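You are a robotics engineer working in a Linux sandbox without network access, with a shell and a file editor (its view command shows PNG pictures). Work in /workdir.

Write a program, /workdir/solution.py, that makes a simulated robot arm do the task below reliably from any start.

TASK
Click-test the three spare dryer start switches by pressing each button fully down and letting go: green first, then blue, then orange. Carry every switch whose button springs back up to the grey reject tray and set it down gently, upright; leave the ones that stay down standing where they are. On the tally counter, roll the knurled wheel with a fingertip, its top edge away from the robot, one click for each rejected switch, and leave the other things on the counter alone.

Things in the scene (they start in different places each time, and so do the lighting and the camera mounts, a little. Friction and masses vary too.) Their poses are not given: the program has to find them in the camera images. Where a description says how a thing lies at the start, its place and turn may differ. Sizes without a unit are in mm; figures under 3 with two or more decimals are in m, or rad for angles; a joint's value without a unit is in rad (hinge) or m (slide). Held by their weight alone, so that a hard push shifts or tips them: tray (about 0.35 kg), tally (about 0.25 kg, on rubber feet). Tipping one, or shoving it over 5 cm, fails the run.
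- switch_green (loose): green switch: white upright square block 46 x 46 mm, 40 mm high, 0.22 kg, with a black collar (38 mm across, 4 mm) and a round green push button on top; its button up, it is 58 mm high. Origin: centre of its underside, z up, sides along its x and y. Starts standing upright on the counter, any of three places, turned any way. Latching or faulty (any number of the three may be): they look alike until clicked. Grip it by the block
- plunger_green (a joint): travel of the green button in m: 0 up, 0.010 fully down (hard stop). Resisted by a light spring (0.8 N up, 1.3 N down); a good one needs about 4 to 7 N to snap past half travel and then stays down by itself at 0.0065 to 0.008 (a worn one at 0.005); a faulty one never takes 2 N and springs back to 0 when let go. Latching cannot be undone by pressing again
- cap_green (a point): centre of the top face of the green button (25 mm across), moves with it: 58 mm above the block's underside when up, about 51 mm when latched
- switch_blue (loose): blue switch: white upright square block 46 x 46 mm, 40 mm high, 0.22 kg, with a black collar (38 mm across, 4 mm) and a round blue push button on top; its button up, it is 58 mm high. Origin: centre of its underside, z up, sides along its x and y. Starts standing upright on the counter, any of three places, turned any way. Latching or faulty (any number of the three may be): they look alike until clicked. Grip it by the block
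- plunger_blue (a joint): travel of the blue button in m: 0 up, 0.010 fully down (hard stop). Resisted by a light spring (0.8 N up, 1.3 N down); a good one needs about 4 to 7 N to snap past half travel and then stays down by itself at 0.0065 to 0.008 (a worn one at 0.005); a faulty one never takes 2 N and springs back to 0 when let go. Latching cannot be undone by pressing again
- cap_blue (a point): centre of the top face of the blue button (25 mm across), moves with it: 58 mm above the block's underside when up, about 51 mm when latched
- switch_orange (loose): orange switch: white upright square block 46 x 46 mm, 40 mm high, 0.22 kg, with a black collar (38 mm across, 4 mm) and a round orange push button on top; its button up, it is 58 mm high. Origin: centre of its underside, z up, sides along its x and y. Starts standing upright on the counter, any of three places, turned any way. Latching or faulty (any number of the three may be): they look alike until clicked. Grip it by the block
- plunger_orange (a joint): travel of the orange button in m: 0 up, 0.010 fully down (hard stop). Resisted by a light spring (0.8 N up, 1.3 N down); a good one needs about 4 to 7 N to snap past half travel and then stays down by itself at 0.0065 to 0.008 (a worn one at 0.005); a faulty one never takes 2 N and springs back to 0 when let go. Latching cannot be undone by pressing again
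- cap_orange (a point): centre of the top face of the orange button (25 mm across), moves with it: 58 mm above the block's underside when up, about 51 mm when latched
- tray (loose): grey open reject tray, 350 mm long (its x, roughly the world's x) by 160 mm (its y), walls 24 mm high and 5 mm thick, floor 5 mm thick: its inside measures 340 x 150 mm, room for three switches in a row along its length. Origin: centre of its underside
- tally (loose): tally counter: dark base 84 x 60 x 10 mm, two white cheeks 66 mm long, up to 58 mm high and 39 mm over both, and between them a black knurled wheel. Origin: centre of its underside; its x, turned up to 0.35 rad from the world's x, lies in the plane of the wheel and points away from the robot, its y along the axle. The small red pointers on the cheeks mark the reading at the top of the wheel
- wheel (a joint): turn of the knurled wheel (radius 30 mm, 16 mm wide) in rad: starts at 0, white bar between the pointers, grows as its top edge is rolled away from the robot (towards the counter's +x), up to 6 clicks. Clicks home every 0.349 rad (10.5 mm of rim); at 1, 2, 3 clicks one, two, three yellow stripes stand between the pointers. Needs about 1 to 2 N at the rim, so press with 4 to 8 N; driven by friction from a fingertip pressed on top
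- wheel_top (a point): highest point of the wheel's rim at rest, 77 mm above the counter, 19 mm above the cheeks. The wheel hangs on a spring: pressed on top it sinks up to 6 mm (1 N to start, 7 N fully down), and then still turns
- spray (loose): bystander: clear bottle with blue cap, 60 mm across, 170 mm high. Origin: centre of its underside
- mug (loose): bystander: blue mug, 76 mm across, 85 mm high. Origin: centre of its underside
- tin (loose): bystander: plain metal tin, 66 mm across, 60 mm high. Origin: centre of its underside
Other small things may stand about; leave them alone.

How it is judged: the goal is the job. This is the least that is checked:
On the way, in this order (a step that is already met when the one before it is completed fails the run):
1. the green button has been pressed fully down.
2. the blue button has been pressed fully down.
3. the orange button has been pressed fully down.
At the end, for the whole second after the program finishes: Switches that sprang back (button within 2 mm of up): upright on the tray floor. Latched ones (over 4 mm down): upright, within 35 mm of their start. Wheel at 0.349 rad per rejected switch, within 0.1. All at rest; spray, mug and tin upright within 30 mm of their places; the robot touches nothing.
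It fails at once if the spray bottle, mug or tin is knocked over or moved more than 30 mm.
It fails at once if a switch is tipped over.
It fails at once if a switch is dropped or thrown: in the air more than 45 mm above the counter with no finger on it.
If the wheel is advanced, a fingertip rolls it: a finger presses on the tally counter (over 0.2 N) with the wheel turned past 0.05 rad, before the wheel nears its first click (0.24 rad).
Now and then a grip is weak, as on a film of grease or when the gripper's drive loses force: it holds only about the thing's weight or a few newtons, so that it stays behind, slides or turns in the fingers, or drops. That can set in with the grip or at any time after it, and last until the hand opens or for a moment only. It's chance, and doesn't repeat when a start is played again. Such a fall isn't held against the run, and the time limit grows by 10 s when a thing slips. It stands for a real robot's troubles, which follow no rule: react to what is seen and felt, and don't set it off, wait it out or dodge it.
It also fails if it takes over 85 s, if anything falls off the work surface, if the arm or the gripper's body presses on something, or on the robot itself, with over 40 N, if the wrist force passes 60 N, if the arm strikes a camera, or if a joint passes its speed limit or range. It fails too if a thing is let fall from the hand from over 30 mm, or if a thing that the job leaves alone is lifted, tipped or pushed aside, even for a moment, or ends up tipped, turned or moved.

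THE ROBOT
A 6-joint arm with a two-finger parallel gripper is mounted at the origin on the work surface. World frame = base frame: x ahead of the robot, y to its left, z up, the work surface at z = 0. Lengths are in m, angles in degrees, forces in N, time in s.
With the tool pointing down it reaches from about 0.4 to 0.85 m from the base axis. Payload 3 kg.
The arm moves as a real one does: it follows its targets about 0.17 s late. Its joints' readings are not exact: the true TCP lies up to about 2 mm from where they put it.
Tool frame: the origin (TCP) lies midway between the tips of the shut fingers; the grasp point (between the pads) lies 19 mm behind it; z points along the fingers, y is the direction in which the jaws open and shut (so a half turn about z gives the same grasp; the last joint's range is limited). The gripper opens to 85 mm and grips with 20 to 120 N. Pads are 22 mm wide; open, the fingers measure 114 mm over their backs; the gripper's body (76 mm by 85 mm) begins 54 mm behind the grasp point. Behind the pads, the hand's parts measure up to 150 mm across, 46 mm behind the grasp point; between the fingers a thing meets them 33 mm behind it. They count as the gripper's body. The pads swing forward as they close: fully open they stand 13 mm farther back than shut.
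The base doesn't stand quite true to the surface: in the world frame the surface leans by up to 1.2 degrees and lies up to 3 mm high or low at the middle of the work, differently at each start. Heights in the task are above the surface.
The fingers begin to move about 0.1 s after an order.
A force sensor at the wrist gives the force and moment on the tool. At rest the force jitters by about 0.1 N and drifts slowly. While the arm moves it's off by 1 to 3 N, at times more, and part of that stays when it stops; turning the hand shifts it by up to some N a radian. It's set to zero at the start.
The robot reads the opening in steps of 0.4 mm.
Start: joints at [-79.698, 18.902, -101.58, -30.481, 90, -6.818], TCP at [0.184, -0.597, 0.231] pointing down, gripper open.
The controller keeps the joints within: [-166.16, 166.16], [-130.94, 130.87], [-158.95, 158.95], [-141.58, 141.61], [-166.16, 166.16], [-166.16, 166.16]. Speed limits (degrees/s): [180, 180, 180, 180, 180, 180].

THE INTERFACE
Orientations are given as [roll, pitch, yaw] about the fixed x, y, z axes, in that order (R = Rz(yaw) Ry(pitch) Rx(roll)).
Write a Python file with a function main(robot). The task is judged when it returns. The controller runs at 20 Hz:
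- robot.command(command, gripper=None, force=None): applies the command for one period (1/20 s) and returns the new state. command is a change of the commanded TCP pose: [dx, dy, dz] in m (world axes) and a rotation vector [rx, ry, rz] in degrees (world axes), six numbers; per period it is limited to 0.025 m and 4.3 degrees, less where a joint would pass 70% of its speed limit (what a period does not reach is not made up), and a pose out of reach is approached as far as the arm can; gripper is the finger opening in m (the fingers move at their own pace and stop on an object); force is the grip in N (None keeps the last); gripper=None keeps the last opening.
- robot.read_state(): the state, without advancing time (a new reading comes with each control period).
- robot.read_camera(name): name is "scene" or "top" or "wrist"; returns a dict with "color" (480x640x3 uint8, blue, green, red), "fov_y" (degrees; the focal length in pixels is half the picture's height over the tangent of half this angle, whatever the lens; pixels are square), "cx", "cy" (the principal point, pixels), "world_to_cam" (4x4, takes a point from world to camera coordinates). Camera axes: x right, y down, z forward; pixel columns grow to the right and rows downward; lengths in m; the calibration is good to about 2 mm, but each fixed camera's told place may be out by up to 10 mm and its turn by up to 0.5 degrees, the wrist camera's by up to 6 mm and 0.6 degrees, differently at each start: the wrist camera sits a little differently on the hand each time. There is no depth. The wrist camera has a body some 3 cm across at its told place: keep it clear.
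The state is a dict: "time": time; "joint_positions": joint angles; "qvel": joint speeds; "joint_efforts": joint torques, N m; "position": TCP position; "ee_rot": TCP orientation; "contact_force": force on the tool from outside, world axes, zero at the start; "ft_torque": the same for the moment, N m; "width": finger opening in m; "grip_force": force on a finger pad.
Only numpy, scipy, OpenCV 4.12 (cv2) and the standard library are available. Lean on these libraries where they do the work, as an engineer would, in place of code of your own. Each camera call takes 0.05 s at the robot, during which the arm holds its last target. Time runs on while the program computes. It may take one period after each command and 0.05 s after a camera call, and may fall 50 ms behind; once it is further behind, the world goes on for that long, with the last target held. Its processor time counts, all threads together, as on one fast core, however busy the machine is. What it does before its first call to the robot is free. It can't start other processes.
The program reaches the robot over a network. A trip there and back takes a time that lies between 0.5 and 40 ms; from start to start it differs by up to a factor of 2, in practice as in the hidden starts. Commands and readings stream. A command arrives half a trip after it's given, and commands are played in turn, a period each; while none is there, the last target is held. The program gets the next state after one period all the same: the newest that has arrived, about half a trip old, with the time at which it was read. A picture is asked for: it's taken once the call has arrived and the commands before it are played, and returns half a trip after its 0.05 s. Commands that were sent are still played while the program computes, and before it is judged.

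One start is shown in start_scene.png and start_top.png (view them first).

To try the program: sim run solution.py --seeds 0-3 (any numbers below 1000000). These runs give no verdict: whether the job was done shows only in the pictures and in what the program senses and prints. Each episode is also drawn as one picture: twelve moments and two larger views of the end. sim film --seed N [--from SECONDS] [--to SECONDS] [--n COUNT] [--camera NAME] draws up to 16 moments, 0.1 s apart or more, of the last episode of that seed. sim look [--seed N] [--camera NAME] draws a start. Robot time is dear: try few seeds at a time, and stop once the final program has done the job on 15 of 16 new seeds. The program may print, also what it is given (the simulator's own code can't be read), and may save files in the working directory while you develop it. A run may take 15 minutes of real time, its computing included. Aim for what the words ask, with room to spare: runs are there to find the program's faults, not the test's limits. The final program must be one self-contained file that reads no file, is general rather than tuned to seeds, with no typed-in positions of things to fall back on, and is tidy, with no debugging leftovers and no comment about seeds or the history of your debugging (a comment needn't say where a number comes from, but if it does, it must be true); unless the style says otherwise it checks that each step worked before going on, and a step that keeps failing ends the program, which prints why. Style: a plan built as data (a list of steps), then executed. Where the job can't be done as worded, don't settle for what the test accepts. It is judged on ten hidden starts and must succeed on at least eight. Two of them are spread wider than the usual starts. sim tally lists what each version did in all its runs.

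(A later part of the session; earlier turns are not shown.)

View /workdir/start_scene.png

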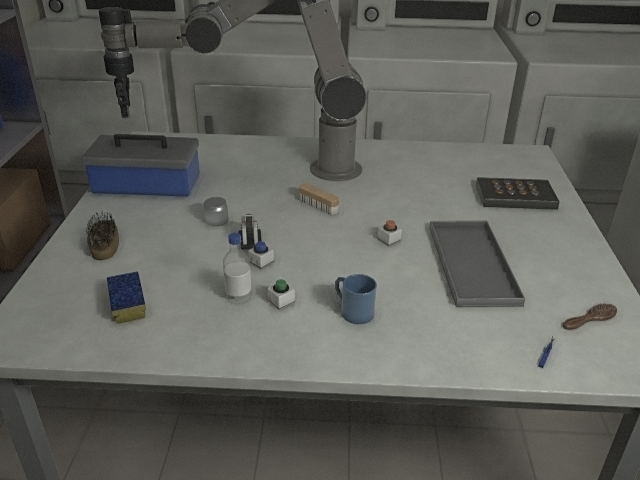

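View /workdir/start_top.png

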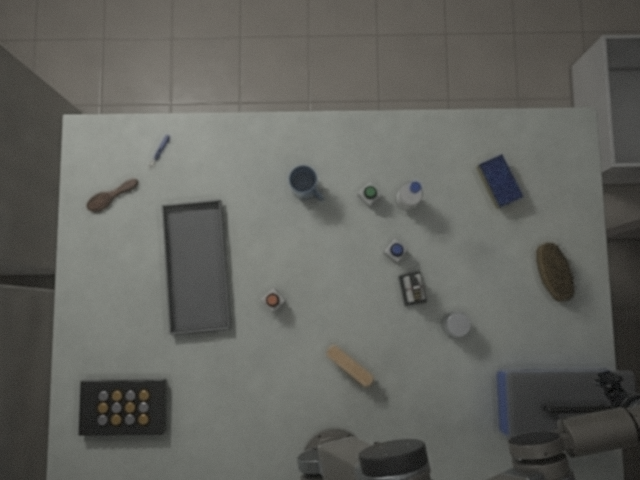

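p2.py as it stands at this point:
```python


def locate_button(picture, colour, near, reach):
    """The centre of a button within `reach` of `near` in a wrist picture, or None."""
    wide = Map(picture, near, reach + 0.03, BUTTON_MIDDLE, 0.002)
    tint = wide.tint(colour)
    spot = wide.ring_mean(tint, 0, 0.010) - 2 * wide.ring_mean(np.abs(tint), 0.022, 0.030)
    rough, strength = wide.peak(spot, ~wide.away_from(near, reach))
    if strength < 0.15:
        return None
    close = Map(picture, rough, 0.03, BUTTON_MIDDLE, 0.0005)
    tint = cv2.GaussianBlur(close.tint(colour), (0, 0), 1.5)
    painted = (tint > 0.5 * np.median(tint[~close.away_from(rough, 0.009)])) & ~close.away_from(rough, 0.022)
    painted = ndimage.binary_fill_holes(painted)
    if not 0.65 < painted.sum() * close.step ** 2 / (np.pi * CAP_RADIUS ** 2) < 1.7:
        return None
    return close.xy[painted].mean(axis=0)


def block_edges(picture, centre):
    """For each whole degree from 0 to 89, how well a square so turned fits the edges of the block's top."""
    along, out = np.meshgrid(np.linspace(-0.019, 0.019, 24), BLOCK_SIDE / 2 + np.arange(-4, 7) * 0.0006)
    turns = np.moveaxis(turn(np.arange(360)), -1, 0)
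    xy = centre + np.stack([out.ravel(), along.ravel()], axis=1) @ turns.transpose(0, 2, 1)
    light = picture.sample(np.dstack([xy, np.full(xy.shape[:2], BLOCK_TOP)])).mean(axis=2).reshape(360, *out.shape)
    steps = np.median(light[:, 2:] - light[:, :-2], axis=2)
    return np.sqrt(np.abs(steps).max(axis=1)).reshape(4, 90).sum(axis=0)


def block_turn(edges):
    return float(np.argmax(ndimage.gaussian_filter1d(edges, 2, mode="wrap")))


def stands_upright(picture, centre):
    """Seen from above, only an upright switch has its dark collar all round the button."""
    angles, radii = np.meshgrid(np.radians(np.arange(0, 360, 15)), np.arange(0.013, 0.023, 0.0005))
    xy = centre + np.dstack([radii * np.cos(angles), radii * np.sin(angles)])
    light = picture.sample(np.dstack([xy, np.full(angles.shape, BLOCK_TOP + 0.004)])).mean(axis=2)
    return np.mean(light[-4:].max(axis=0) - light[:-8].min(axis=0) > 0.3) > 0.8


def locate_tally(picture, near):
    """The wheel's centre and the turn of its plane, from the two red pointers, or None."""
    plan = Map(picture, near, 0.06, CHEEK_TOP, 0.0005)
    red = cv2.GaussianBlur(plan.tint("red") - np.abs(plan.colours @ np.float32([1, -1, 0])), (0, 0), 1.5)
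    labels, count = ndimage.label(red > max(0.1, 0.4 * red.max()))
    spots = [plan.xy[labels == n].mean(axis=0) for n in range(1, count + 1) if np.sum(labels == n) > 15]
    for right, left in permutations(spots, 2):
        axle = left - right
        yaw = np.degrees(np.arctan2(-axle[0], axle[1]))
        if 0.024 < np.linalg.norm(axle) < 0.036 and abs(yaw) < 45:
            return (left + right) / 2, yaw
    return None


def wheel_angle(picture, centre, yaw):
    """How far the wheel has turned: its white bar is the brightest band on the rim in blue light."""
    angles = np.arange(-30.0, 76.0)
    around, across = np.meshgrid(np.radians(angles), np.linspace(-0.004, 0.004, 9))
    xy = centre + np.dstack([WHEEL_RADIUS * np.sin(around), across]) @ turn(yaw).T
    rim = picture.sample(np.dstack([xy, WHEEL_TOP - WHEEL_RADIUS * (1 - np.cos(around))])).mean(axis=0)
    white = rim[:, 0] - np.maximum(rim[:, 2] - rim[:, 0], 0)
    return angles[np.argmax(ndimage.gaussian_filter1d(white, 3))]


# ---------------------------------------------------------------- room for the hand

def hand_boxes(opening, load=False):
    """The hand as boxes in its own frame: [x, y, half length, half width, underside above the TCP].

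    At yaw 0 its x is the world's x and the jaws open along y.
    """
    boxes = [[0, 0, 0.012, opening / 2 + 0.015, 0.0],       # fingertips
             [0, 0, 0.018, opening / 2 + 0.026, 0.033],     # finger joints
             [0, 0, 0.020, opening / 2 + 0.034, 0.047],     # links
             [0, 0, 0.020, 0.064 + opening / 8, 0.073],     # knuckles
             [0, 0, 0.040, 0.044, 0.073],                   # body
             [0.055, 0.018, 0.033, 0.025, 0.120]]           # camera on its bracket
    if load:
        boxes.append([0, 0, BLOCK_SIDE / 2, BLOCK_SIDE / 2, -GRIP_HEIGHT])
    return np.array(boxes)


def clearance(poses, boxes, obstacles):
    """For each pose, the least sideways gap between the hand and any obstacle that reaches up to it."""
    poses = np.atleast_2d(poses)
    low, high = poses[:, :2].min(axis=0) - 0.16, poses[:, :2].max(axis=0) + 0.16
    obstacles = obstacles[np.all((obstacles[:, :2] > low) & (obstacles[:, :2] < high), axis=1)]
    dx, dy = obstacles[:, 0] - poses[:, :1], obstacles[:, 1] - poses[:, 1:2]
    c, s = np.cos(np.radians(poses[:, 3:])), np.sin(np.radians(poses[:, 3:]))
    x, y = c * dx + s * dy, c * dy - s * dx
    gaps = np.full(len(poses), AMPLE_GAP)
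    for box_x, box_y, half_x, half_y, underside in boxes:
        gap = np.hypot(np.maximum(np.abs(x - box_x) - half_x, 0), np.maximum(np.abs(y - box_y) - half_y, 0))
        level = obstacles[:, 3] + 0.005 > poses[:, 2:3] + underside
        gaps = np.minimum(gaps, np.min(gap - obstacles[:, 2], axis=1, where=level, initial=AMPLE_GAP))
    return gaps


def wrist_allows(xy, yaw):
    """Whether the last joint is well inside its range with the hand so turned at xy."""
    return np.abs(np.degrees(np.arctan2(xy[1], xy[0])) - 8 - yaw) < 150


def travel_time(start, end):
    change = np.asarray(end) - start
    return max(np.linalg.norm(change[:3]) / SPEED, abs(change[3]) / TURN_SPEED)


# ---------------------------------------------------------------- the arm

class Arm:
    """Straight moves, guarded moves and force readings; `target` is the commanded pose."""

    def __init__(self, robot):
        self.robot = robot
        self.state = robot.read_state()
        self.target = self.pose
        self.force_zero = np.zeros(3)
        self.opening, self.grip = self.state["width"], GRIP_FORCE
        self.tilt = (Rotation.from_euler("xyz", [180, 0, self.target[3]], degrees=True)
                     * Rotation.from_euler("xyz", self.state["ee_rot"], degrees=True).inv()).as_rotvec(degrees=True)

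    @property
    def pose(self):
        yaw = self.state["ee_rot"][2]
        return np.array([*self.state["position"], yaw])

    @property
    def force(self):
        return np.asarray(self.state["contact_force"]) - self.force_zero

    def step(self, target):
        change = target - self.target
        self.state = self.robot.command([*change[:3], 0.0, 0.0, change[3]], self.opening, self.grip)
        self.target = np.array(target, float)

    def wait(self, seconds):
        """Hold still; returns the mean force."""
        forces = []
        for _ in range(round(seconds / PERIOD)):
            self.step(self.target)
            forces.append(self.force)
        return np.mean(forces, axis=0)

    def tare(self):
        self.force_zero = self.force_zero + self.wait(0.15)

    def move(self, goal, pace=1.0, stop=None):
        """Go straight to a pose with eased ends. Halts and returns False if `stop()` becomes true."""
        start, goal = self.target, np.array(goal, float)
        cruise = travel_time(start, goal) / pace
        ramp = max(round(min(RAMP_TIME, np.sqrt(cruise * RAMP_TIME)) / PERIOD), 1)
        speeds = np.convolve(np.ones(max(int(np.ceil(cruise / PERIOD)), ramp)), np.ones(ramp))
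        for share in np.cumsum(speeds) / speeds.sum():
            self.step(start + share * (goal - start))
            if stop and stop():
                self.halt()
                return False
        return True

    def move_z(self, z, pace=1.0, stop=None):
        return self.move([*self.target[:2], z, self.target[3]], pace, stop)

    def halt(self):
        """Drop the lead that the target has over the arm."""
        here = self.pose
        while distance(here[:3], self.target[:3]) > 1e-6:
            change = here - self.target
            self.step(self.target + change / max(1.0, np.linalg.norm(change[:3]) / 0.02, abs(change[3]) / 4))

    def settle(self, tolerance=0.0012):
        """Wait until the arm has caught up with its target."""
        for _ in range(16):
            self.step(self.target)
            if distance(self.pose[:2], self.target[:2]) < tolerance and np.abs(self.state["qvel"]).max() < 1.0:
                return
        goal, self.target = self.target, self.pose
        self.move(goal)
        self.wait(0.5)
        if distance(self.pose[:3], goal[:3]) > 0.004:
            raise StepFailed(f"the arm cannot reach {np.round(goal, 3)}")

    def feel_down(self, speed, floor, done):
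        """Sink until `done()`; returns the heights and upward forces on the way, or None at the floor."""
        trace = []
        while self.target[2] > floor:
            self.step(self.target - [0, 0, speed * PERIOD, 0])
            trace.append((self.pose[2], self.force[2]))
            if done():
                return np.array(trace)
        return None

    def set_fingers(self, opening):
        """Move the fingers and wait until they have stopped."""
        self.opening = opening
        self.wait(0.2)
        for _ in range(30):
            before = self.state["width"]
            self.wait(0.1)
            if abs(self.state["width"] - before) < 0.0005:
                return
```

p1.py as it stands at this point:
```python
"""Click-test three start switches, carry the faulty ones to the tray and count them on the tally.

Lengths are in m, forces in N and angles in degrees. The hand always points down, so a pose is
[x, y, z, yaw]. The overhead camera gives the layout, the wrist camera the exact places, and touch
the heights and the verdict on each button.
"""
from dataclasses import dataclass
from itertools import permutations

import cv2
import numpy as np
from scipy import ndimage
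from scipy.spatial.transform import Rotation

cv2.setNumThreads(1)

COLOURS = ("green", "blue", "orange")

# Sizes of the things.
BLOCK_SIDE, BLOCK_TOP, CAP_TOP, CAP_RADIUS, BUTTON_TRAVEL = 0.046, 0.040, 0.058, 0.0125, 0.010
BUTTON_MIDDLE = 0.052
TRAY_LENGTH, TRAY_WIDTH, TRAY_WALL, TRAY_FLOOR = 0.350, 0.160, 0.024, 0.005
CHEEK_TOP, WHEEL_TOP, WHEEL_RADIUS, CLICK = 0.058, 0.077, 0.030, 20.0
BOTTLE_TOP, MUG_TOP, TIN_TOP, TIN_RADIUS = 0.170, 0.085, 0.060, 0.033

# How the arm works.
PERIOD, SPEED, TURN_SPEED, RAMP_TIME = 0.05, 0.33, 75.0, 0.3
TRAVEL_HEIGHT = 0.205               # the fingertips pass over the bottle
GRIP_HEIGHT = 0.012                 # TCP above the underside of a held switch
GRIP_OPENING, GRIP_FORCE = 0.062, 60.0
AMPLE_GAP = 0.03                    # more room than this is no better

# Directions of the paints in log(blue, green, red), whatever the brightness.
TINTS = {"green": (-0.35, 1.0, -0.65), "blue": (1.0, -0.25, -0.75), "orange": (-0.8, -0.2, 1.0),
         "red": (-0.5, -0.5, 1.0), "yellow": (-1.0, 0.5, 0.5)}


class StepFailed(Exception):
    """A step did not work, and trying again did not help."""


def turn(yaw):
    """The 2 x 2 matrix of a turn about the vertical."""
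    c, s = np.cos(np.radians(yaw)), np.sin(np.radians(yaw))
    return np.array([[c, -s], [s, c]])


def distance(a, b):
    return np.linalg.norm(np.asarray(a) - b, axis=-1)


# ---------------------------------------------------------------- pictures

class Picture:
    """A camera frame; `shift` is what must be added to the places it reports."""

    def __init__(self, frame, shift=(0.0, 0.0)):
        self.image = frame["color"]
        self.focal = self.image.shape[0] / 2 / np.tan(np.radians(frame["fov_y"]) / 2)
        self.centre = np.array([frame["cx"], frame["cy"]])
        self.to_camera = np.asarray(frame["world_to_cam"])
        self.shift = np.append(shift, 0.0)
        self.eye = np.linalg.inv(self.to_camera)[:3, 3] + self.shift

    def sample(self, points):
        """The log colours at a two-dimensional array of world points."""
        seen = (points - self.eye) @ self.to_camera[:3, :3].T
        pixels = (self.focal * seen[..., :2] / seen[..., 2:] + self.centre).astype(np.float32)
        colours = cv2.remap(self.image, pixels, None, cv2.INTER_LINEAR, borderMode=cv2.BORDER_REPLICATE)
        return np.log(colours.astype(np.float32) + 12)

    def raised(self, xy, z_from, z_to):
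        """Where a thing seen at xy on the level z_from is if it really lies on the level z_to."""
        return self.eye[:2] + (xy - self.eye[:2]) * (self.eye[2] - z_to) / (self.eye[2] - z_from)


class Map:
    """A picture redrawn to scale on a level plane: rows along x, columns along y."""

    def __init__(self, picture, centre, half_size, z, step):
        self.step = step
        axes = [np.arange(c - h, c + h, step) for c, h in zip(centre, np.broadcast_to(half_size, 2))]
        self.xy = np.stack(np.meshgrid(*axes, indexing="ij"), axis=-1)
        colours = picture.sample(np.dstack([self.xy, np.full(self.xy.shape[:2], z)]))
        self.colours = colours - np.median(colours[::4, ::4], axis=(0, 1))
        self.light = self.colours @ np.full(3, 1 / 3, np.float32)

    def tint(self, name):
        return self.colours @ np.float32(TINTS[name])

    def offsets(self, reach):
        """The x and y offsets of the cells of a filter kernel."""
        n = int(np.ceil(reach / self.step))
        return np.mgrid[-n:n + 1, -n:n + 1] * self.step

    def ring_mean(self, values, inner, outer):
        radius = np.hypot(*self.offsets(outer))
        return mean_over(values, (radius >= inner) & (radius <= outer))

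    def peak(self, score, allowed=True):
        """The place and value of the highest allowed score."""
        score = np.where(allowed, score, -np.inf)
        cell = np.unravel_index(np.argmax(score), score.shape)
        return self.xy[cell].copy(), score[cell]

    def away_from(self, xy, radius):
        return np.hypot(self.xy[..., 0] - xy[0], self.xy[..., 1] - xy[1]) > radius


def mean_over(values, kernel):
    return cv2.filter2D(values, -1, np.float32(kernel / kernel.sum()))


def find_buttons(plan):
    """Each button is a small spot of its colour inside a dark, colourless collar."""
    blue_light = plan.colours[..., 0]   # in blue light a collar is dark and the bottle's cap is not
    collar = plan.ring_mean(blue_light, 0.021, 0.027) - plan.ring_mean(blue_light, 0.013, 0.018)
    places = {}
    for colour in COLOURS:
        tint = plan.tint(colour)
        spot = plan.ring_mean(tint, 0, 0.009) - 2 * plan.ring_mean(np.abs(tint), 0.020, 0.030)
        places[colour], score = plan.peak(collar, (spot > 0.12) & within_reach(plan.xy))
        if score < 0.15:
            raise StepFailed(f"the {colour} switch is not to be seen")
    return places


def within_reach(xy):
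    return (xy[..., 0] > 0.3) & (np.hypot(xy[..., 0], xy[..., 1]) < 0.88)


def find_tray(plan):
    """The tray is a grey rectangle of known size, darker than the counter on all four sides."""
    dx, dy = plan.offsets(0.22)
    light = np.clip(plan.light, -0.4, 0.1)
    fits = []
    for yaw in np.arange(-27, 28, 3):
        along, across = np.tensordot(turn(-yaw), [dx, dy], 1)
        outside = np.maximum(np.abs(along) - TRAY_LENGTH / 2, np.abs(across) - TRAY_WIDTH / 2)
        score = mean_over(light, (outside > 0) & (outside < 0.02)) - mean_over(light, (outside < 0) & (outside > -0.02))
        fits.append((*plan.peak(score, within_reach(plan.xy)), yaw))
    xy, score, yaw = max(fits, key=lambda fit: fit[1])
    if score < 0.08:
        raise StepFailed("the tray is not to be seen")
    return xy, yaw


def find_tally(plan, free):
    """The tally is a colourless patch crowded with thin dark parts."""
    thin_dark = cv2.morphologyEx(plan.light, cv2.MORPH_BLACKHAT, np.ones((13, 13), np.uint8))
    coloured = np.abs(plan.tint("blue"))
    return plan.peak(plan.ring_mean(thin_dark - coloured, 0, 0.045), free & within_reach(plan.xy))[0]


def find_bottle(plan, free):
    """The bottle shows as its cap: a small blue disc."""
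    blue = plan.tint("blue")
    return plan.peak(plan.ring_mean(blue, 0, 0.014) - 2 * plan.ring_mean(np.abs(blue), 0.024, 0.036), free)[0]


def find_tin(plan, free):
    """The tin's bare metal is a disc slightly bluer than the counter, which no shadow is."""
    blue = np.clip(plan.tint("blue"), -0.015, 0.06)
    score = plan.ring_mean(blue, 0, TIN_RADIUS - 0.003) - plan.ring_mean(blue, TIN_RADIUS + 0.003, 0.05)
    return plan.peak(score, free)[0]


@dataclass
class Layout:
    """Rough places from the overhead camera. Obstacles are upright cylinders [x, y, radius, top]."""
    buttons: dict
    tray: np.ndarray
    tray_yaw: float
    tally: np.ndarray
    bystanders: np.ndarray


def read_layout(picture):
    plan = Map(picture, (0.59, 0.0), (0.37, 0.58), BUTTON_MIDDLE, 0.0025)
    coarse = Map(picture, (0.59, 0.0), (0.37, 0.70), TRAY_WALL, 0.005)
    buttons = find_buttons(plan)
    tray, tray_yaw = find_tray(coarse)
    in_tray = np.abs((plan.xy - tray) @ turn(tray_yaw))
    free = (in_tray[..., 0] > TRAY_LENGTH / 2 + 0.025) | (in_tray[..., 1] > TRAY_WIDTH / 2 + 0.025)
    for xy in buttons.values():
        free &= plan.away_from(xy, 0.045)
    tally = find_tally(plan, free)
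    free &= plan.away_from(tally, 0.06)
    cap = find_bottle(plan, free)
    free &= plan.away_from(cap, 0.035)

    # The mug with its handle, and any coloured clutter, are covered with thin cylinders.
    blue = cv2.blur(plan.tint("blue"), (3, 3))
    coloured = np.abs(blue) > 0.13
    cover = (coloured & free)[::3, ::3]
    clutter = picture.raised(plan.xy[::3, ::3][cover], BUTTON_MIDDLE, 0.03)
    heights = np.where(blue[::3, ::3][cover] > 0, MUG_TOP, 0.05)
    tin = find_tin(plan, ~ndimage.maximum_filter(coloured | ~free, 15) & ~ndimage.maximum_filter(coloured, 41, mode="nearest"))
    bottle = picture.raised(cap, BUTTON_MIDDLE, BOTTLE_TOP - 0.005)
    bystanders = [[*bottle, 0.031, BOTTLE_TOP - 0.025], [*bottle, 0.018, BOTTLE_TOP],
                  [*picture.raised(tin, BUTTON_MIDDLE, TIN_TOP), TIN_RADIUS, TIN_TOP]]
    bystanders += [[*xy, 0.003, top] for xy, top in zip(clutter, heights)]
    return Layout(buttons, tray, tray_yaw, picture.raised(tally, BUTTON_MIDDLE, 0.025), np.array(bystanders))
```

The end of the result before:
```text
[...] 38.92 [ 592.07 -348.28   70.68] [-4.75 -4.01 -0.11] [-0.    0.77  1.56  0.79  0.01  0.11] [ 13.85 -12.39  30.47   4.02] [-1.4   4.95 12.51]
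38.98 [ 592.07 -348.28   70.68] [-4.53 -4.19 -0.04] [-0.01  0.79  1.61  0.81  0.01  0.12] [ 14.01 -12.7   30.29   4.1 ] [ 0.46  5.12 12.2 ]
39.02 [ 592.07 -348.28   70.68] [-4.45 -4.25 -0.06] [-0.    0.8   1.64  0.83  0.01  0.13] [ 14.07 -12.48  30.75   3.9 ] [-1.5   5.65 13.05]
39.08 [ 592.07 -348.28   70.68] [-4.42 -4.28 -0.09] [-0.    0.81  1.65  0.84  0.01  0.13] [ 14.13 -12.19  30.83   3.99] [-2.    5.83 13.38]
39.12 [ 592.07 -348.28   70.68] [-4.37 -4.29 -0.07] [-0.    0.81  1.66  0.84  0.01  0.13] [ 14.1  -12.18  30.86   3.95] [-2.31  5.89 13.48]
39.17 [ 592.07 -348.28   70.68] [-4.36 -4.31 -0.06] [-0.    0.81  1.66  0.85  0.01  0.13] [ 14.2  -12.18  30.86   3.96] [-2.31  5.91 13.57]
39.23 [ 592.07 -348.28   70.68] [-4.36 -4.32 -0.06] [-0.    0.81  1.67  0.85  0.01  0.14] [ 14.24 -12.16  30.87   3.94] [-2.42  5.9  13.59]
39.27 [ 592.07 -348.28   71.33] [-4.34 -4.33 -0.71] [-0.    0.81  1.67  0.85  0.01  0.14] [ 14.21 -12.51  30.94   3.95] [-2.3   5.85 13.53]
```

```bash
cd /workdir; python3 - <<'E'
import pickle,numpy as np
from scipy.optimize import least_squares
F,L=pickle.load(open('data/e2.pkl','rb'))
q=np.radians([s['joint_positions'] for t,s,_ in L]); p=np.array([s['position'] for t,s,_ in L])
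r=p[:,0]*np.cos(q[:,0])+p[:,1]*np.sin(q[:,0]); print('lat',np.mean(-p[:,0]*np.sin(q[:,0])+p[:,1]*np.cos(q[:,0])))
def fk(x,a,b): return x[0]*np.sin(a)+x[1]*np.sin(a-b)+x[2], x[0]*np.cos(a)+x[1]*np.cos(a-b)+x[3]
f=least_squares(lambda x:np.r_[fk(x,q[:,1],q[:,2])[0]-r,fk(x,q[:,1],q[:,2])[1]-p[:,2]],[.4,.4,0,0]);print(f.x,np.abs(f.fun).max())
for R in(.3,.33,.36,.4,.8,.84,.86,.88):
  for z in(.01,.205):
    s=least_squares(lambda u:np.array(fk(f.x,*u))-[np.sqrt(R*R-.075**2),z],[.3,-1.7]);d=np.degrees(s.x);print(R,z,d.round(),round(d[1]-d[0]+90),round(s.cost,7))
E
```

```text
lat 0.07419213622471231
[0.36174836 0.31491202 0.23211181 0.04888162] 0.002411612058983728
0.3 0.01 [  80. -171.] -161 0.0
0.3 0.205 [ -40. -153.] -23 0.0
0.33 0.01 [  59. -165.] -135 0.0
0.33 0.205 [ -31. -150.] -29 0.0
0.36 0.01 [  49. -160.] -119 0.0
0.36 0.205 [ -23. -147.] -34 0.0
0.4 0.01 [  43. -153.] -106 0.0
0.4 0.205 [ -14. -142.] -38 0.0
0.8 0.01 [ 63. -67.] -40 0.0
0.8 0.205 [ 47. -60.] -17 0.0
0.84 0.01 [ 69. -53.] -32 0.0
0.84 0.205 [ 54. -45.] -10 0.0
0.86 0.01 [ 73. -45.] -28 0.0
0.86 0.205 [ 59. -36.] -5 0.0
0.88 0.01 [ 77. -35.] -22 0.0
0.88 0.205 [ 66. -23.] 1 0.0
```

```bash
cd /workdir; python3 - <<'E'
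s=open('p1.py').read()+open('p2.py').read()
s=s.replace('''        self.tilt = (Rotation.from_euler("xyz", [180, 0, self.target[3]], degrees=True)
                     * Rotation.from_euler("xyz", self.state["ee_rot"], degrees=True).inv()).as_rotvec(degrees=True)
''','').replace("from scipy.spatial.transform import Rotation\n","")
s=s.replace('''        yaw = self.state["ee_rot"][2]
        return np.array([*self.state["position"], yaw])''','''        return np.array([*self.state["position"], self.state["ee_rot"][2]])''')
a=s.index("    def settle(self"); b=s.index("    def feel_down")
s=s[:a]+'''    def settle(self, tolerance=0.0012):
        """Wait until the arm has caught up with its target, making up any part of a move that was cut short."""
        for _ in range(2):
            for _ in range(24):
                self.step(self.target)
                if distance(self.pose[:3], self.target[:3]) < tolerance and np.abs(self.state["qvel"]).max() < 1.5:
                    return
            if distance(self.pose[:3], self.target[:3]) < 0.004:
                return
            goal, self.target = self.target, self.pose
            self.move(goal)
        raise StepFailed(f"the arm cannot reach {np.round(self.target, 3)}")

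    def glide(self, points, speed):
        """Follow a line through points at a steady speed, without stopping at its corners."""
        points = np.vstack([self.target[:3], points])
        run = np.append(0, np.cumsum(distance(points[1:], points[:-1])))
        for along in np.linspace(0, run[-1], int(run[-1] / speed / PERIOD) + 2)[1:]:
            self.step(np.array([*(np.interp(along, run, axis) for axis in points.T), self.target[3]]))

'''+s[b:]
s=s.replace('''    def move_z(self''','''    def move_z(self''')
s=s.replace("PERIOD, SPEED, TURN_SPEED, RAMP_TIME = 0.05, 0.33, 75.0, 0.3","PERIOD, SPEED, TURN_SPEED, RAMP_TIME = 0.05, 0.38, 75.0, 0.3")
s=s.replace("GRIP_OPENING, GRIP_FORCE = 0.062, 60.0\n",'''GRIP_OPENINGS, GRIP_FORCE = (0.064, 0.056), 60.0
CARRY_LIFTS = (0.055, 0.10, 0.19)   # underside of a carried switch; the lowest with a free way is used
TRAY_SLOTS = (-0.09, -0.015, 0.06)  # along the tray, from its centre
CAMERA_OFFSET = np.array([0.067, 0.022])   # from the TCP, with the hand at yaw 0
STOP_FORCE = 14.0                   # well above the snap of a good button
WHEEL_SINK = 0.0045
ATTEMPTS = 4
''')
s=s.replace("[[*xy, 0.003, top]","[[*xy, 0.005, top]")
s=s.replace('''    bystanders: np.ndarray
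''','''    bystanders: np.ndarray

    def shift(self, offset):
        """Take out the overhead camera's error."""
        self.buttons = {colour: xy + offset for colour, xy in self.buttons.items()}
        self.tray, self.tally = self.tray + offset, self.tally + offset
        self.bystanders[:, :2] += offset

    def on_tray(self, xy, margin):
        """Whether xy is inside the tray's outline, grown by `margin`."""
        along, across = np.abs((xy - self.tray) @ turn(self.tray_yaw))
        return along < TRAY_LENGTH / 2 + margin and across < TRAY_WIDTH / 2 + margin

    def tray_walls(self):
        along, across = np.linspace(-1, 1, 25), np.linspace(-1, 1, 12)
        outline = [(a, side) for a in along for side in (-1, 1)] + [(side, a) for a in across for side in (-1, 1)]
        xy = self.tray + (np.array(outline) * [TRAY_LENGTH / 2, TRAY_WIDTH / 2]) @ turn(self.tray_yaw).T
        return [[x, y, 0.004, TRAY_WALL] for x, y in xy]
''')
s=s.replace('''    cover = (coloured & free)[::3, ::3]
''','''    cover = (coloured & free & ~ndimage.minimum_filter(coloured, 9))[::3, ::3]
''').replace("are covered with thin cylinders","are fenced with thin cylinders")
s=s.replace('''def locate_tally(''','''def held_height(picture, colour, tcp):
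    """The lowest point on the hand's axis that the held switch's button covers, measured from the TCP."""
    across, heights = np.meshgrid(np.linspace(-0.003, 0.003, 5), np.arange(-0.03, 0.06, 0.0005))
    axis = tcp + np.dstack([across, across, heights])
    tint = ndimage.gaussian_filter1d((picture.sample(axis) @ TINTS[colour]).mean(axis=1), 2)
    return heights[np.argmax(tint > tint.max() / 2), 0] if tint.max() > 0.15 else None


def locate_tally(''')
s+='''

# ---------------------------------------------------------------- the job

@dataclass
class Switch:
    """What is known of a switch; `floor` is the height of what it stands on."""
    xy: np.ndarray
    yaw: float = 0.0
    floor: float = 0.0
    faulty: bool = False

    def cylinders(self):
        corners = self.xy + 0.012 * np.array([[1, 1], [1, -1], [-1, 1], [-1, -1]]) @ turn(self.yaw).T
        return [[*xy, 0.015, BLOCK_TOP] for xy in corners] + [[*self.xy, 0.019, CAP_TOP]]


class Job:
    """The steps of the plan, and what they learn on the way."""

    def __init__(self, robot):
        self.robot = robot
        self.arm = Arm(robot)
        self.layout = None
        self.switches = {}
        self.camera_error = np.zeros(2)   # of the wrist camera, in the hand's frame
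        self.touches = []                 # points on the counter found by touch

    # ---- what is where

    def counter_height(self, xy):
        """The counter's height at xy from the touches so far, and how far out that may be."""
        if not self.touches:
            return 0.0, 0.011
        touches = np.array(self.touches)
        mean = touches.mean(axis=0)
        spread = touches - mean
        slope = np.linalg.solve(spread[:, :2].T @ spread[:, :2] + 0.002 * np.eye(2), spread[:, :2].T @ spread[:, 2])
        return mean[2] + slope @ (xy - mean[:2]), 0.003 + 0.02 * distance(touches[:, :2], xy).min()

    def obstacles(self, but):
        cylinders = [*self.layout.bystanders, *self.layout.tray_walls()]
        if but != "tally":
            cylinders += [[*self.layout.tally, 0.040, CHEEK_TOP], [*self.layout.tally, 0.032, WHEEL_TOP]]
        for colour, switch in self.switches.items():
            if colour != but:
                cylinders += switch.cylinders()
        return np.array(cylinders)

    def choose_yaw(self, name, xy, z, yaws, opening, delays):
        """Of the yaws, the one that best trades room for the hand at (xy, z) against delay; and that room."""
        gaps = clearance([[*xy, z, yaw] for yaw in yaws], hand_boxes(opening), self.obstacles(but=name))
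        best = np.argmax(np.where(wrist_allows(xy, yaws), np.sqrt(gaps + 0.05) - 0.012 * delays, -np.inf))
        return yaws[best], gaps[best]

    def fingertip_yaw(self, name, xy, z, yaws, wanted):
        yaw, gap = self.choose_yaw(name, xy, z, yaws, 0.0, np.abs(yaws - wanted) / TURN_SPEED)
        if gap < -0.004:
            raise StepFailed(f"no room for the hand over the {name}")
        return yaw

    # ---- looking

    def go_over(self, xy, yaw):
        self.arm.move_z(TRAVEL_HEIGHT)
        self.arm.move([*xy, TRAVEL_HEIGHT, yaw])

    def snap(self):
        return Picture(self.robot.read_camera("wrist"), turn(self.arm.target[3]) @ self.camera_error)

    def search(self, name, xy, yaw, locate):
        """Look straight down on xy, and from aside if glare hides the thing; returns (find, picture)."""
        for aside in ((0, 0), (0, 0.04), (0, -0.04), (0.04, 0)):
            self.go_over(xy + turn(yaw) @ (aside - CAMERA_OFFSET), yaw)
            self.arm.settle(0.002)
            picture = self.snap()
            found = locate(picture)
            if found is not None:
                return found, picture
        raise StepFailed(f"the wrist camera does not find the {name}")

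    def sight_switch(self, colour, yaw, reach=0.04):
        switch = self.switches[colour]
        switch.xy, picture = self.search(f"{colour} switch", switch.xy, yaw,
                                         lambda picture: locate_button(picture, colour, switch.xy, reach))
        switch.yaw = block_turn(picture, switch.xy)
        return picture

    def survey(self):
        """Find everything roughly with the overhead camera."""
        for attempts_left in reversed(range(ATTEMPTS)):
            try:
                self.layout = read_layout(Picture(self.robot.read_camera("top")))
                break
            except StepFailed:
                if not attempts_left:
                    raise
        self.switches = {colour: Switch(xy) for colour, xy in self.layout.buttons.items()}

    def calibrate(self, colour):
        """Two looks at one button, a quarter turn apart, give the errors of both cameras."""
        self.arm.opening = 0.0
        switch = self.switches[colour]
        first_yaw = self.arm.target[3]
        self.sight_switch(colour, first_yaw, reach=0.05)
        first = switch.xy
        self.sight_switch(colour, first_yaw + 90)
        self.camera_error = np.linalg.solve(turn(first_yaw) - turn(first_yaw + 90), switch.xy - first)
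        if np.linalg.norm(self.camera_error) > 0.015:
            raise StepFailed("the two looks at the same button do not agree")
        self.layout.shift(first + turn(first_yaw) @ self.camera_error - self.layout.buttons[colour])
        for name, xy in self.layout.buttons.items():
            self.switches[name].xy = xy

    # ---- testing

    def click_test(self, colour):
        """Press the button to its stop, and tell by touch whether it comes back up."""
        arm, switch = self.arm, self.switches[colour]
        stop_height = CAP_TOP - BUTTON_TRAVEL
        yaw = self.fingertip_yaw(colour, switch.xy, stop_height, arm.target[3] + np.arange(-180, 181, 15),
                                 arm.target[3] / 2)
        self.sight_switch(colour, yaw)
        counter, doubt = self.counter_height(switch.xy)
        self.go_over(switch.xy, yaw)
        arm.move_z(counter + CAP_TOP + doubt + 0.002)
        arm.settle()
        arm.tare()
        trace = arm.feel_down(0.013, counter + stop_height - doubt - 0.008, lambda: arm.force[2] > STOP_FORCE)
        if trace is None:
            raise StepFailed(f"the fingertips missed the {colour} button")
        bottom = trace[-1, 0] + 0.0004
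        sprang_back = self.feels_spring(bottom)
        upper_travel = trace[trace[:, 0] > bottom + 0.0025, 1]
        if bottom > counter + stop_height + doubt + 0.003 or len(upper_travel) < 8:
            raise StepFailed(f"something stopped the fingertips before the {colour} button was fully down")
        snapped = upper_travel.max() > 2.8
        if snapped == sprang_back:
            sprang_back = self.feels_spring(bottom)
        switch.faulty, switch.floor = sprang_back, bottom - stop_height
        self.touches.append([*switch.xy, switch.floor])
        print(f"{colour}: {'sprang back' if sprang_back else 'stayed down'}"
              f" (most force before the stop {upper_travel.max():.1f} N)")

    def feels_spring(self, bottom):
        """Whether the button pushes on the fingertips higher up than any latched one could."""
        forces = []
        for rise in (0.0072, 0.016):
            self.arm.move_z(bottom + rise)
            self.arm.wait(0.4)
            forces.append(self.arm.wait(0.25)[2])
        return bool(forces[0] - forces[1] > 0.45)

    # ---- rejecting

    def reject(self, colour, slot):
        """Carry a switch to the tray; if it slips on the way, find it again and go on from there."""
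        switch, layout = self.switches[colour], self.layout
        for _ in range(ATTEMPTS):
            if self.grip(colour):
                self.carry(colour, self.free_spot(colour, slot))
            self.let_go(colour)
            if layout.on_tray(switch.xy, -0.04):
                return
            print(f"{colour}: slipped, trying again")
        raise StepFailed(f"the {colour} switch keeps slipping")

    def free_spot(self, colour, slot):
        """The spot on the tray's centre line nearest the slot that no other switch has taken."""
        along = sorted(np.arange(-0.12, 0.121, 0.015), key=lambda a: abs(a - slot))
        others = [switch.xy for name, switch in self.switches.items() if name != colour]
        for xy in self.layout.tray + np.outer(along, turn(self.layout.tray_yaw)[:, 0]):
            if distance(others, xy).min() > 0.068:
                return xy
        raise StepFailed("no room left in the tray")

    def holding(self):
        return abs(self.arm.state["width"] - BLOCK_SIDE) < 0.004

    def grip(self, colour):
        """Take the block by the pair of faces that leaves the hand most room; returns whether it is held."""
        arm, switch = self.arm, self.switches[colour]
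        yaws = switch.yaw + np.arange(-270, 181, 90)
        delays = (np.abs(yaws - arm.target[3]) + np.abs(yaws - self.layout.tray_yaw)) / TURN_SPEED / 2
        for opening in GRIP_OPENINGS:
            yaw, gap = self.choose_yaw(colour, switch.xy, GRIP_HEIGHT, yaws, opening, delays)
            if gap > 0.005:
                break
        if gap < -0.004:
            raise StepFailed(f"no room for the fingers beside the {colour} switch")
        arm.opening = opening
        self.go_over(switch.xy, yaw)
        arm.move_z(switch.floor + CAP_TOP + 0.02 if gap > 0.02 else TRAVEL_HEIGHT - 0.01)
        arm.settle(0.003)
        arm.move_z(switch.floor + CAP_TOP)
        arm.tare()
        if not arm.move_z(switch.floor + GRIP_HEIGHT, 0.25, stop=lambda: arm.force[2] > 8):
            return False
        arm.settle(0.002)
        arm.set_fingers(0.0)
        return self.holding()

    def plan_route(self, colour, end):
        """The lowest, then shortest, free way for a held switch: (lift, corner poses)."""
        start, obstacles, boxes = self.arm.target, self.obstacles(but=colour), hand_boxes(BLOCK_SIDE, load=True)
        end = np.array([*end, start[2], self.layout.tray_yaw])
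        middle = (start + end) / 2
        vias = [middle + [dx, dy, 0, 0] for dx in np.arange(-0.16, 0.17, 0.04) for dy in (-0.1, 0, 0.1)]
        vias = [via for via in vias if 0.4 < np.hypot(*via[:2]) < 0.82]
        vias.sort(key=lambda via: travel_time(start, via) + travel_time(via, end))
        for lift in CARRY_LIFTS:
            for corners in [[start, end]] + [[start, via, end] for via in vias]:
                poses = np.vstack([np.linspace(a, b, 40 // (len(corners) - 1)) for a, b in pairwise(corners)])
                poses[:, 2] = lift + GRIP_HEIGHT
                gaps = clearance(poses, boxes, obstacles)
                # Where the way begins or ends in a tight place, it only has to open up from there.
                needed = np.minimum(gaps[0] + 0.1 * distance(poses[:, :2], start[:2]),
                                    gaps[-1] + 0.1 * distance(poses[:, :2], end[:2]))
                if np.all(gaps > np.clip(needed - 0.001, 0.0, 0.018)):
                    return lift, corners[1:]
        raise StepFailed(f"no free way to the tray for the {colour} switch")

    def carry(self, colour, spot):
        """Lift the gripped switch, take it to the spot and lower it until it stands."""
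        arm, switch = self.arm, self.switches[colour]
        gripped_at = held_height(self.snap(), colour, arm.pose[:3])
        lift, corners = self.plan_route(colour, spot)
        for corner in [arm.target, *corners]:
            height = self.counter_height(corner[:2])[0] + lift + GRIP_HEIGHT
            arrived = arm.move([*corner[:2], height, corner[3]], 0.7, stop=lambda: not self.holding())
            if not arrived:
                break
        arm.settle(0.004)
        switch.xy = arm.pose[:2]
        if arm.state["width"] < CAP_RADIUS:
            return
        if self.layout.on_tray(switch.xy, 0.04) and not arrived:
            # It hangs by its button or collar, perhaps above a wall: the tray floor is the nearest safe place.
            arm.move([*spot, *arm.target[2:]], 0.3)
            arm.settle(0.004)
            switch.xy = arm.pose[:2]
        self.lower(colour, gripped_at)

    def lower(self, colour, gripped_at):
        """Lower the held switch: quickly at first, allowing for how far it has slid, then by touch."""
        arm, switch = self.arm, self.switches[colour]
        held_at = held_height(self.snap(), colour, arm.pose[:3])
        slid = 0.045 if None in (held_at, gripped_at) or not self.holding() else max(gripped_at - held_at, 0.0)
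        counter, doubt = self.counter_height(switch.xy)
        standing = counter + GRIP_HEIGHT + TRAY_FLOOR * self.layout.on_tray(switch.xy, 0.0)
        arm.move_z(min(standing + slid + doubt + 0.002, arm.target[2]), 0.6, stop=self.dropped)
        arm.wait(0.25)
        arm.tare()
        # Once the switch stands, the hand no longer bears its weight.
        landed = arm.feel_down(0.014, standing - doubt - 0.004, lambda: arm.force[2] > 1.8 or self.dropped())
        arm.halt()
        if landed is not None and self.holding() and slid < 0.003:
            self.touches.append([*switch.xy, arm.pose[2] - (standing - counter)])

    def dropped(self):
        return self.arm.state["width"] < CAP_RADIUS

    def let_go(self, colour):
        """Open the fingers, rise, and see where and how the switch stands."""
        arm, switch = self.arm, self.switches[colour]
        if not self.dropped():
            arm.set_fingers(max(GRIP_OPENINGS[-1], arm.opening))
        arm.move_z(TRAVEL_HEIGHT)
        arm.settle(0.006)
        picture = self.snap()
        seen = locate_button(picture, colour, switch.xy, 0.02)
        if seen is not None and self.layout.on_tray(seen, -0.04) and stands_upright(picture, seen):
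            switch.xy, switch.yaw = seen, block_turn(picture, seen)
            return
        arm.opening = 0.0
        self.sight_switch(colour, arm.target[3], reach=0.12)
        if not stands_upright(self.sight_switch(colour, arm.target[3]), switch.xy):
            raise StepFailed(f"the {colour} switch is not upright")
        switch.floor = self.counter_height(switch.xy)[0] + TRAY_FLOOR * self.layout.on_tray(switch.xy, 0.0)

    # ---- counting

    def sight_tally(self, yaw):
        """The wheel's centre, the turn of its plane, and its angle."""
        near = self.layout.tally
        (centre, heading), picture = self.search("tally", near, yaw, lambda picture: locate_tally(picture, near))
        self.layout.tally = centre
        return centre, heading, wheel_angle(picture, centre, heading)

    def count(self, clicks):
        """Roll the wheel until, seen from above, it stands at the given number of clicks."""
        self.arm.opening = 0.0
        yaw = 0.0
        for _ in range(ATTEMPTS):
            centre, heading, angle = self.sight_tally(yaw)
            if abs(angle - clicks * CLICK) < 4.5:
                print(f"tally: {clicks} click(s), wheel seen at {angle:.0f} degrees")
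                return
            yaw = self.fingertip_yaw("tally", centre, WHEEL_TOP - WHEEL_SINK, heading + np.arange(-90, 91, 10), heading)
            self.roll(centre, heading, yaw, angle, clicks * CLICK)
        raise StepFailed("the wheel does not come to the right count")

    def roll(self, centre, heading, yaw, angle, goal):
        """Stroke the wheel a click at a time, reading it after each stroke."""
        arm = self.arm
        top = self.touch_wheel(centre, yaw)
        ahead = np.append(turn(heading)[:, 0], 0.0)
        arm.move([*(top - 0.02 * ahead + [0, 0, 0.01]), yaw], 0.5)
        arm.settle(0.002)
        misreading = wheel_angle(self.snap(), centre, heading, top[2]) - angle
        for _ in range(2 * len(COLOURS)):
            change = np.clip(goal - angle, -CLICK, CLICK)
            if abs(change) < 5.5:
                return
            self.stroke(top, ahead * np.sign(change), np.radians(abs(change)) * WHEEL_RADIUS)
            arm.move([*(top - 0.02 * ahead + [0, 0, 0.01]), yaw], 0.5)
            arm.settle(0.003)
            angle = wheel_angle(self.snap(), centre, heading, top[2]) - misreading
            if abs(angle - CLICK * round(angle / CLICK)) < 4:
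                angle = CLICK * round(angle / CLICK)

    def touch_wheel(self, centre, yaw):
        """The top of the wheel's rim, by touch."""
        arm = self.arm
        counter, doubt = self.counter_height(centre)
        self.go_over(centre, yaw)
        arm.move_z(counter + WHEEL_TOP + doubt + 0.002)
        arm.settle()
        arm.tare()
        trace = arm.feel_down(0.013, counter + WHEEL_TOP - doubt - 0.008, lambda: arm.force[2] > 2.5)
        if trace is None:
            raise StepFailed("the fingertips missed the wheel")
        height, force = trace[-1]
        top = height + (force - 1.0) * 0.001   # its spring yields a millimetre for each newton after the first
        arm.move_z(top + 0.01)
        arm.wait(0.3)
        return np.append(centre, top)

    def stroke(self, top, direction, length):
        """Touch and go along the rim's top.

        A joint sticks for a while when it reverses, which would drag the tally sideways. So the
        fingertips take a run-up that sets every joint going, then dip and rise without stopping.
        """
        sideways = np.array([-top[1], top[0], 0.0]) / np.hypot(*top[:2])
        sideways *= np.sign(sideways @ direction)
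        ramp = min(WHEEL_SINK - 0.001, length / 2)
        profile = [(-length / 2 - 0.018, 0.009), (-length / 2 - 0.008, 0.006), (-length / 2, -0.001),
                   (-length / 2 + ramp, -WHEEL_SINK), (length / 2 - ramp, -WHEEL_SINK), (length / 2, -0.001),
                   (length / 2 + 0.008, 0.007), (length / 2 + 0.010, 0.011)]
        points = np.array([top + along * direction + [0, 0, up] for along, up in profile])
        self.arm.move([*(points[0] - 0.008 * sideways), self.arm.target[3]], 0.5)
        self.arm.glide(points[:1], 0.05)
        self.arm.glide(points[1:], 0.022)
        self.arm.wait(0.15)

    def withdraw(self):
        self.arm.move_z(TRAVEL_HEIGHT)
        self.arm.wait(0.4)


def test_plan():
    return [(Job.survey,), (Job.calibrate, COLOURS[0]), *[(Job.click_test, colour) for colour in COLOURS]]


def sorting_plan(job):
    """The faulty switches go to the tray, nearest first, and are then counted."""
    faulty = [colour for colour in COLOURS if job.switches[colour].faulty]
    slots = dict(zip(sorted(faulty, key=lambda colour: job.switches[colour].xy[0]), TRAY_SLOTS))
    faulty.sort(key=lambda colour: distance(job.switches[colour].xy, job.layout.tray))
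    return [*[(Job.reject, colour, slots[colour]) for colour in faulty], (Job.count, len(faulty))]


def execute(job, plan):
    for action, *arguments in plan:
        try:
            action(job, *arguments)
        except StepFailed as failure:
            print(f"stopped in step {action.__name__}: {failure}")
            return False
    return True


def main(robot):
    job = Job(robot)
    if execute(job, test_plan()) and execute(job, sorting_plan(job)):
        print("done")
    job.withdraw()
'''
s=s.replace("from itertools import permutations","from itertools import pairwise, permutations")
s=s.replace('''def block_edges(picture, centre):
    """For each whole degree from 0 to 89, how well a square so turned fits the edges of the block's top."""''','''def block_turn(picture, centre):
    """The turn, 0 to 89 degrees, at which a square best fits the edges of the block's top."""''')
s=s.replace('''    return np.sqrt(np.abs(steps).max(axis=1)).reshape(4, 90).sum(axis=0)


def block_turn(edges):
    return float(np.argmax(ndimage.gaussian_filter1d(edges, 2, mode="wrap")))''','''    fit = np.sqrt(np.abs(steps).max(axis=1)).reshape(4, 90).sum(axis=0)
    return float(np.argmax(ndimage.gaussian_filter1d(fit, 2, mode="wrap")))''')
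s=s.replace("def wheel_angle(picture, centre, yaw):","def wheel_angle(picture, centre, yaw, top=WHEEL_TOP):").replace("np.dstack([xy, WHEEL_TOP - WHEEL_RADIUS","np.dstack([xy, top - WHEEL_RADIUS")
open('solution.py','w').write(s)
E
cat > wrap.py <<'E'


# ======== development wrapper
import pickle, os, time as _t
_main=main
def main(robot):
    log=[];frames=[];tag=['']; J=[]
    class R:
        def read_state(s): return robot.read_state()
        def command(s,c,g,f):
            st=robot.command(c,g,f); log.append((J[0].arm.target+np.r_[c[:3],c[5]],st,tag[-1])); return st
        def read_camera(s,n):
            f=robot.read_camera(n); frames.append((tag[-1],n,f,robot.read_state())); return f
    oi=Job.__init__
    def ini(s,r): oi(s,r); J.append(s)
    Job.__init__=ini
    def wrap(name,show):
        o=getattr(Job,name)
        def w(s,*a,**k):
            tag.append(name); t0=s.arm.state['time']; n=len(log)
            try: r=o(s,*a,**k)
            finally: tag.pop()
            if show:
                F=np.array([l[1]['contact_force'] for l in log[n:]] or [[0,0,0]])-s.arm.force_zero
                print('   %s %s %.1f-%.1f Fmax %s ->'%(name,a[0] if a and isinstance(a[0],str) else '',t0,s.arm.state['time'],np.abs(F).max(0).round(1)),r)
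            return r
        w.__name__=name; setattr(Job,name,w)
    np.set_printoptions(precision=3,suppress=True,legacy='1.25')
    for n in 'calibrate click_test grip lower let_go stroke count'.split(): wrap(n,True)
    for n in 'carry roll touch_wheel feels_spring sight_switch sight_tally'.split(): wrap(n,False)
    oc=Job.choose_yaw
    def cy(s,*a):
        r=oc(s,*a)
        if r[1]<.02: print('     tight',a[0],'yaw %.0f gap %.1f'%(r[0],r[1]*1e3),a[4])
        return r
    Job.choose_yaw=cy
    op=Job.plan_route
    def pr(s,*a):
        r=op(s,*a)
        if r[0]>.06 or len(r[1])>1: print('     route',r[0],len(r[1]))
        return r
    Job.plan_route=pr
    for fn in('wheel_angle','held_height'):
        def mk(o,fn):
            def w(*a): r=o(*a); print('     ',fn,None if r is None else round(float(r),4)); return r
            return w
        globals()[fn]=mk(globals()[fn],fn)
    try: _main(R())
    finally:
        for n in('top','scene'): frames.append(('end',n,robot.read_camera(n),robot.read_state()))
        j=J[0]; print('   camerr',j.camera_error*1e3)
        k=len([f for f in os.listdir('data') if f.startswith('r')]); name='data/r%03d_%d.pkl'%(k,int(frames[0][2]['cx']*1000)%1000); print('   ',name)
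        pickle.dump((frames,log,{c:vars(s) for c,s in j.switches.items()},vars(j.layout),j.camera_error),open(name,'wb'))
E
cat solution.py wrap.py > dev.py; sim run dev.py --seeds 0
```

```text
seed 0: ran (69.26 s, 0.26 s of it while the program computed)
  peaks (forces smoothed over 0.04 s; joint_speed as a share of its limit): {'wrist_N': 26.64, 'joint_speed': 0.47}
  printed:
       calibrate green 0.0-4.6 Fmax [2.4 2.3 2.3] -> None
    green: sprang back (most force before the stop 1.6 N)
       click_test green 4.6-11.2 Fmax [ 5.1  2.5 22. ] -> None
    blue: sprang back (most force before the stop 1.4 N)
       click_test blue 11.2-17.9 Fmax [ 7.4  2.7 26.6] -> None
    orange: stayed down (most force before the stop 7.9 N)
       click_test orange 17.9-25.0 Fmax [ 6.3  2.3 22.8] -> None
       grip blue 25.0-29.3 Fmax [ 5.9  2.4 26.8] -> True
          held_height 0.008
         route 0.055 2
          held_height 0.008
       lower blue 32.1-33.8 Fmax [ 4.   2.  17.5] -> None
       let_go blue 33.8-35.4 Fmax [ 2.5  2.4 12.2] -> None
       grip green 35.4-40.0 Fmax [ 5.8  3.1 27. ] -> True
          held_height 0.006
         route 0.1 1
          held_height 0.0085
       lower green 43.3-45.1 Fmax [ 5.3  3.2 25.2] -> None
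       let_go green 45.1-46.6 Fmax [ 4.   3.  19.7] -> None
          wheel_angle 0.0
          wheel_angle 1.0
       stroke  53.3-56.3 Fmax [1.9 1.5 4.2] -> None
          wheel_angle 25.0
       stroke  57.1-59.8 Fmax [1.8 1.3 4.4] -> None
          wheel_angle 46.0
          wheel_angle 45.0
          wheel_angle 46.0
          wheel_angle 44.0
    tally: 2 click(s), wheel seen at 44 degrees
       count  46.6-67.3 Fmax [2.5 3.5 4.4] -> None
    done
       camerr [ 3.074 -0.663]
        data/r000_46.pkl
seed 0 drawn, picture: /workdir/pics/film_4_0.png
1 run
```

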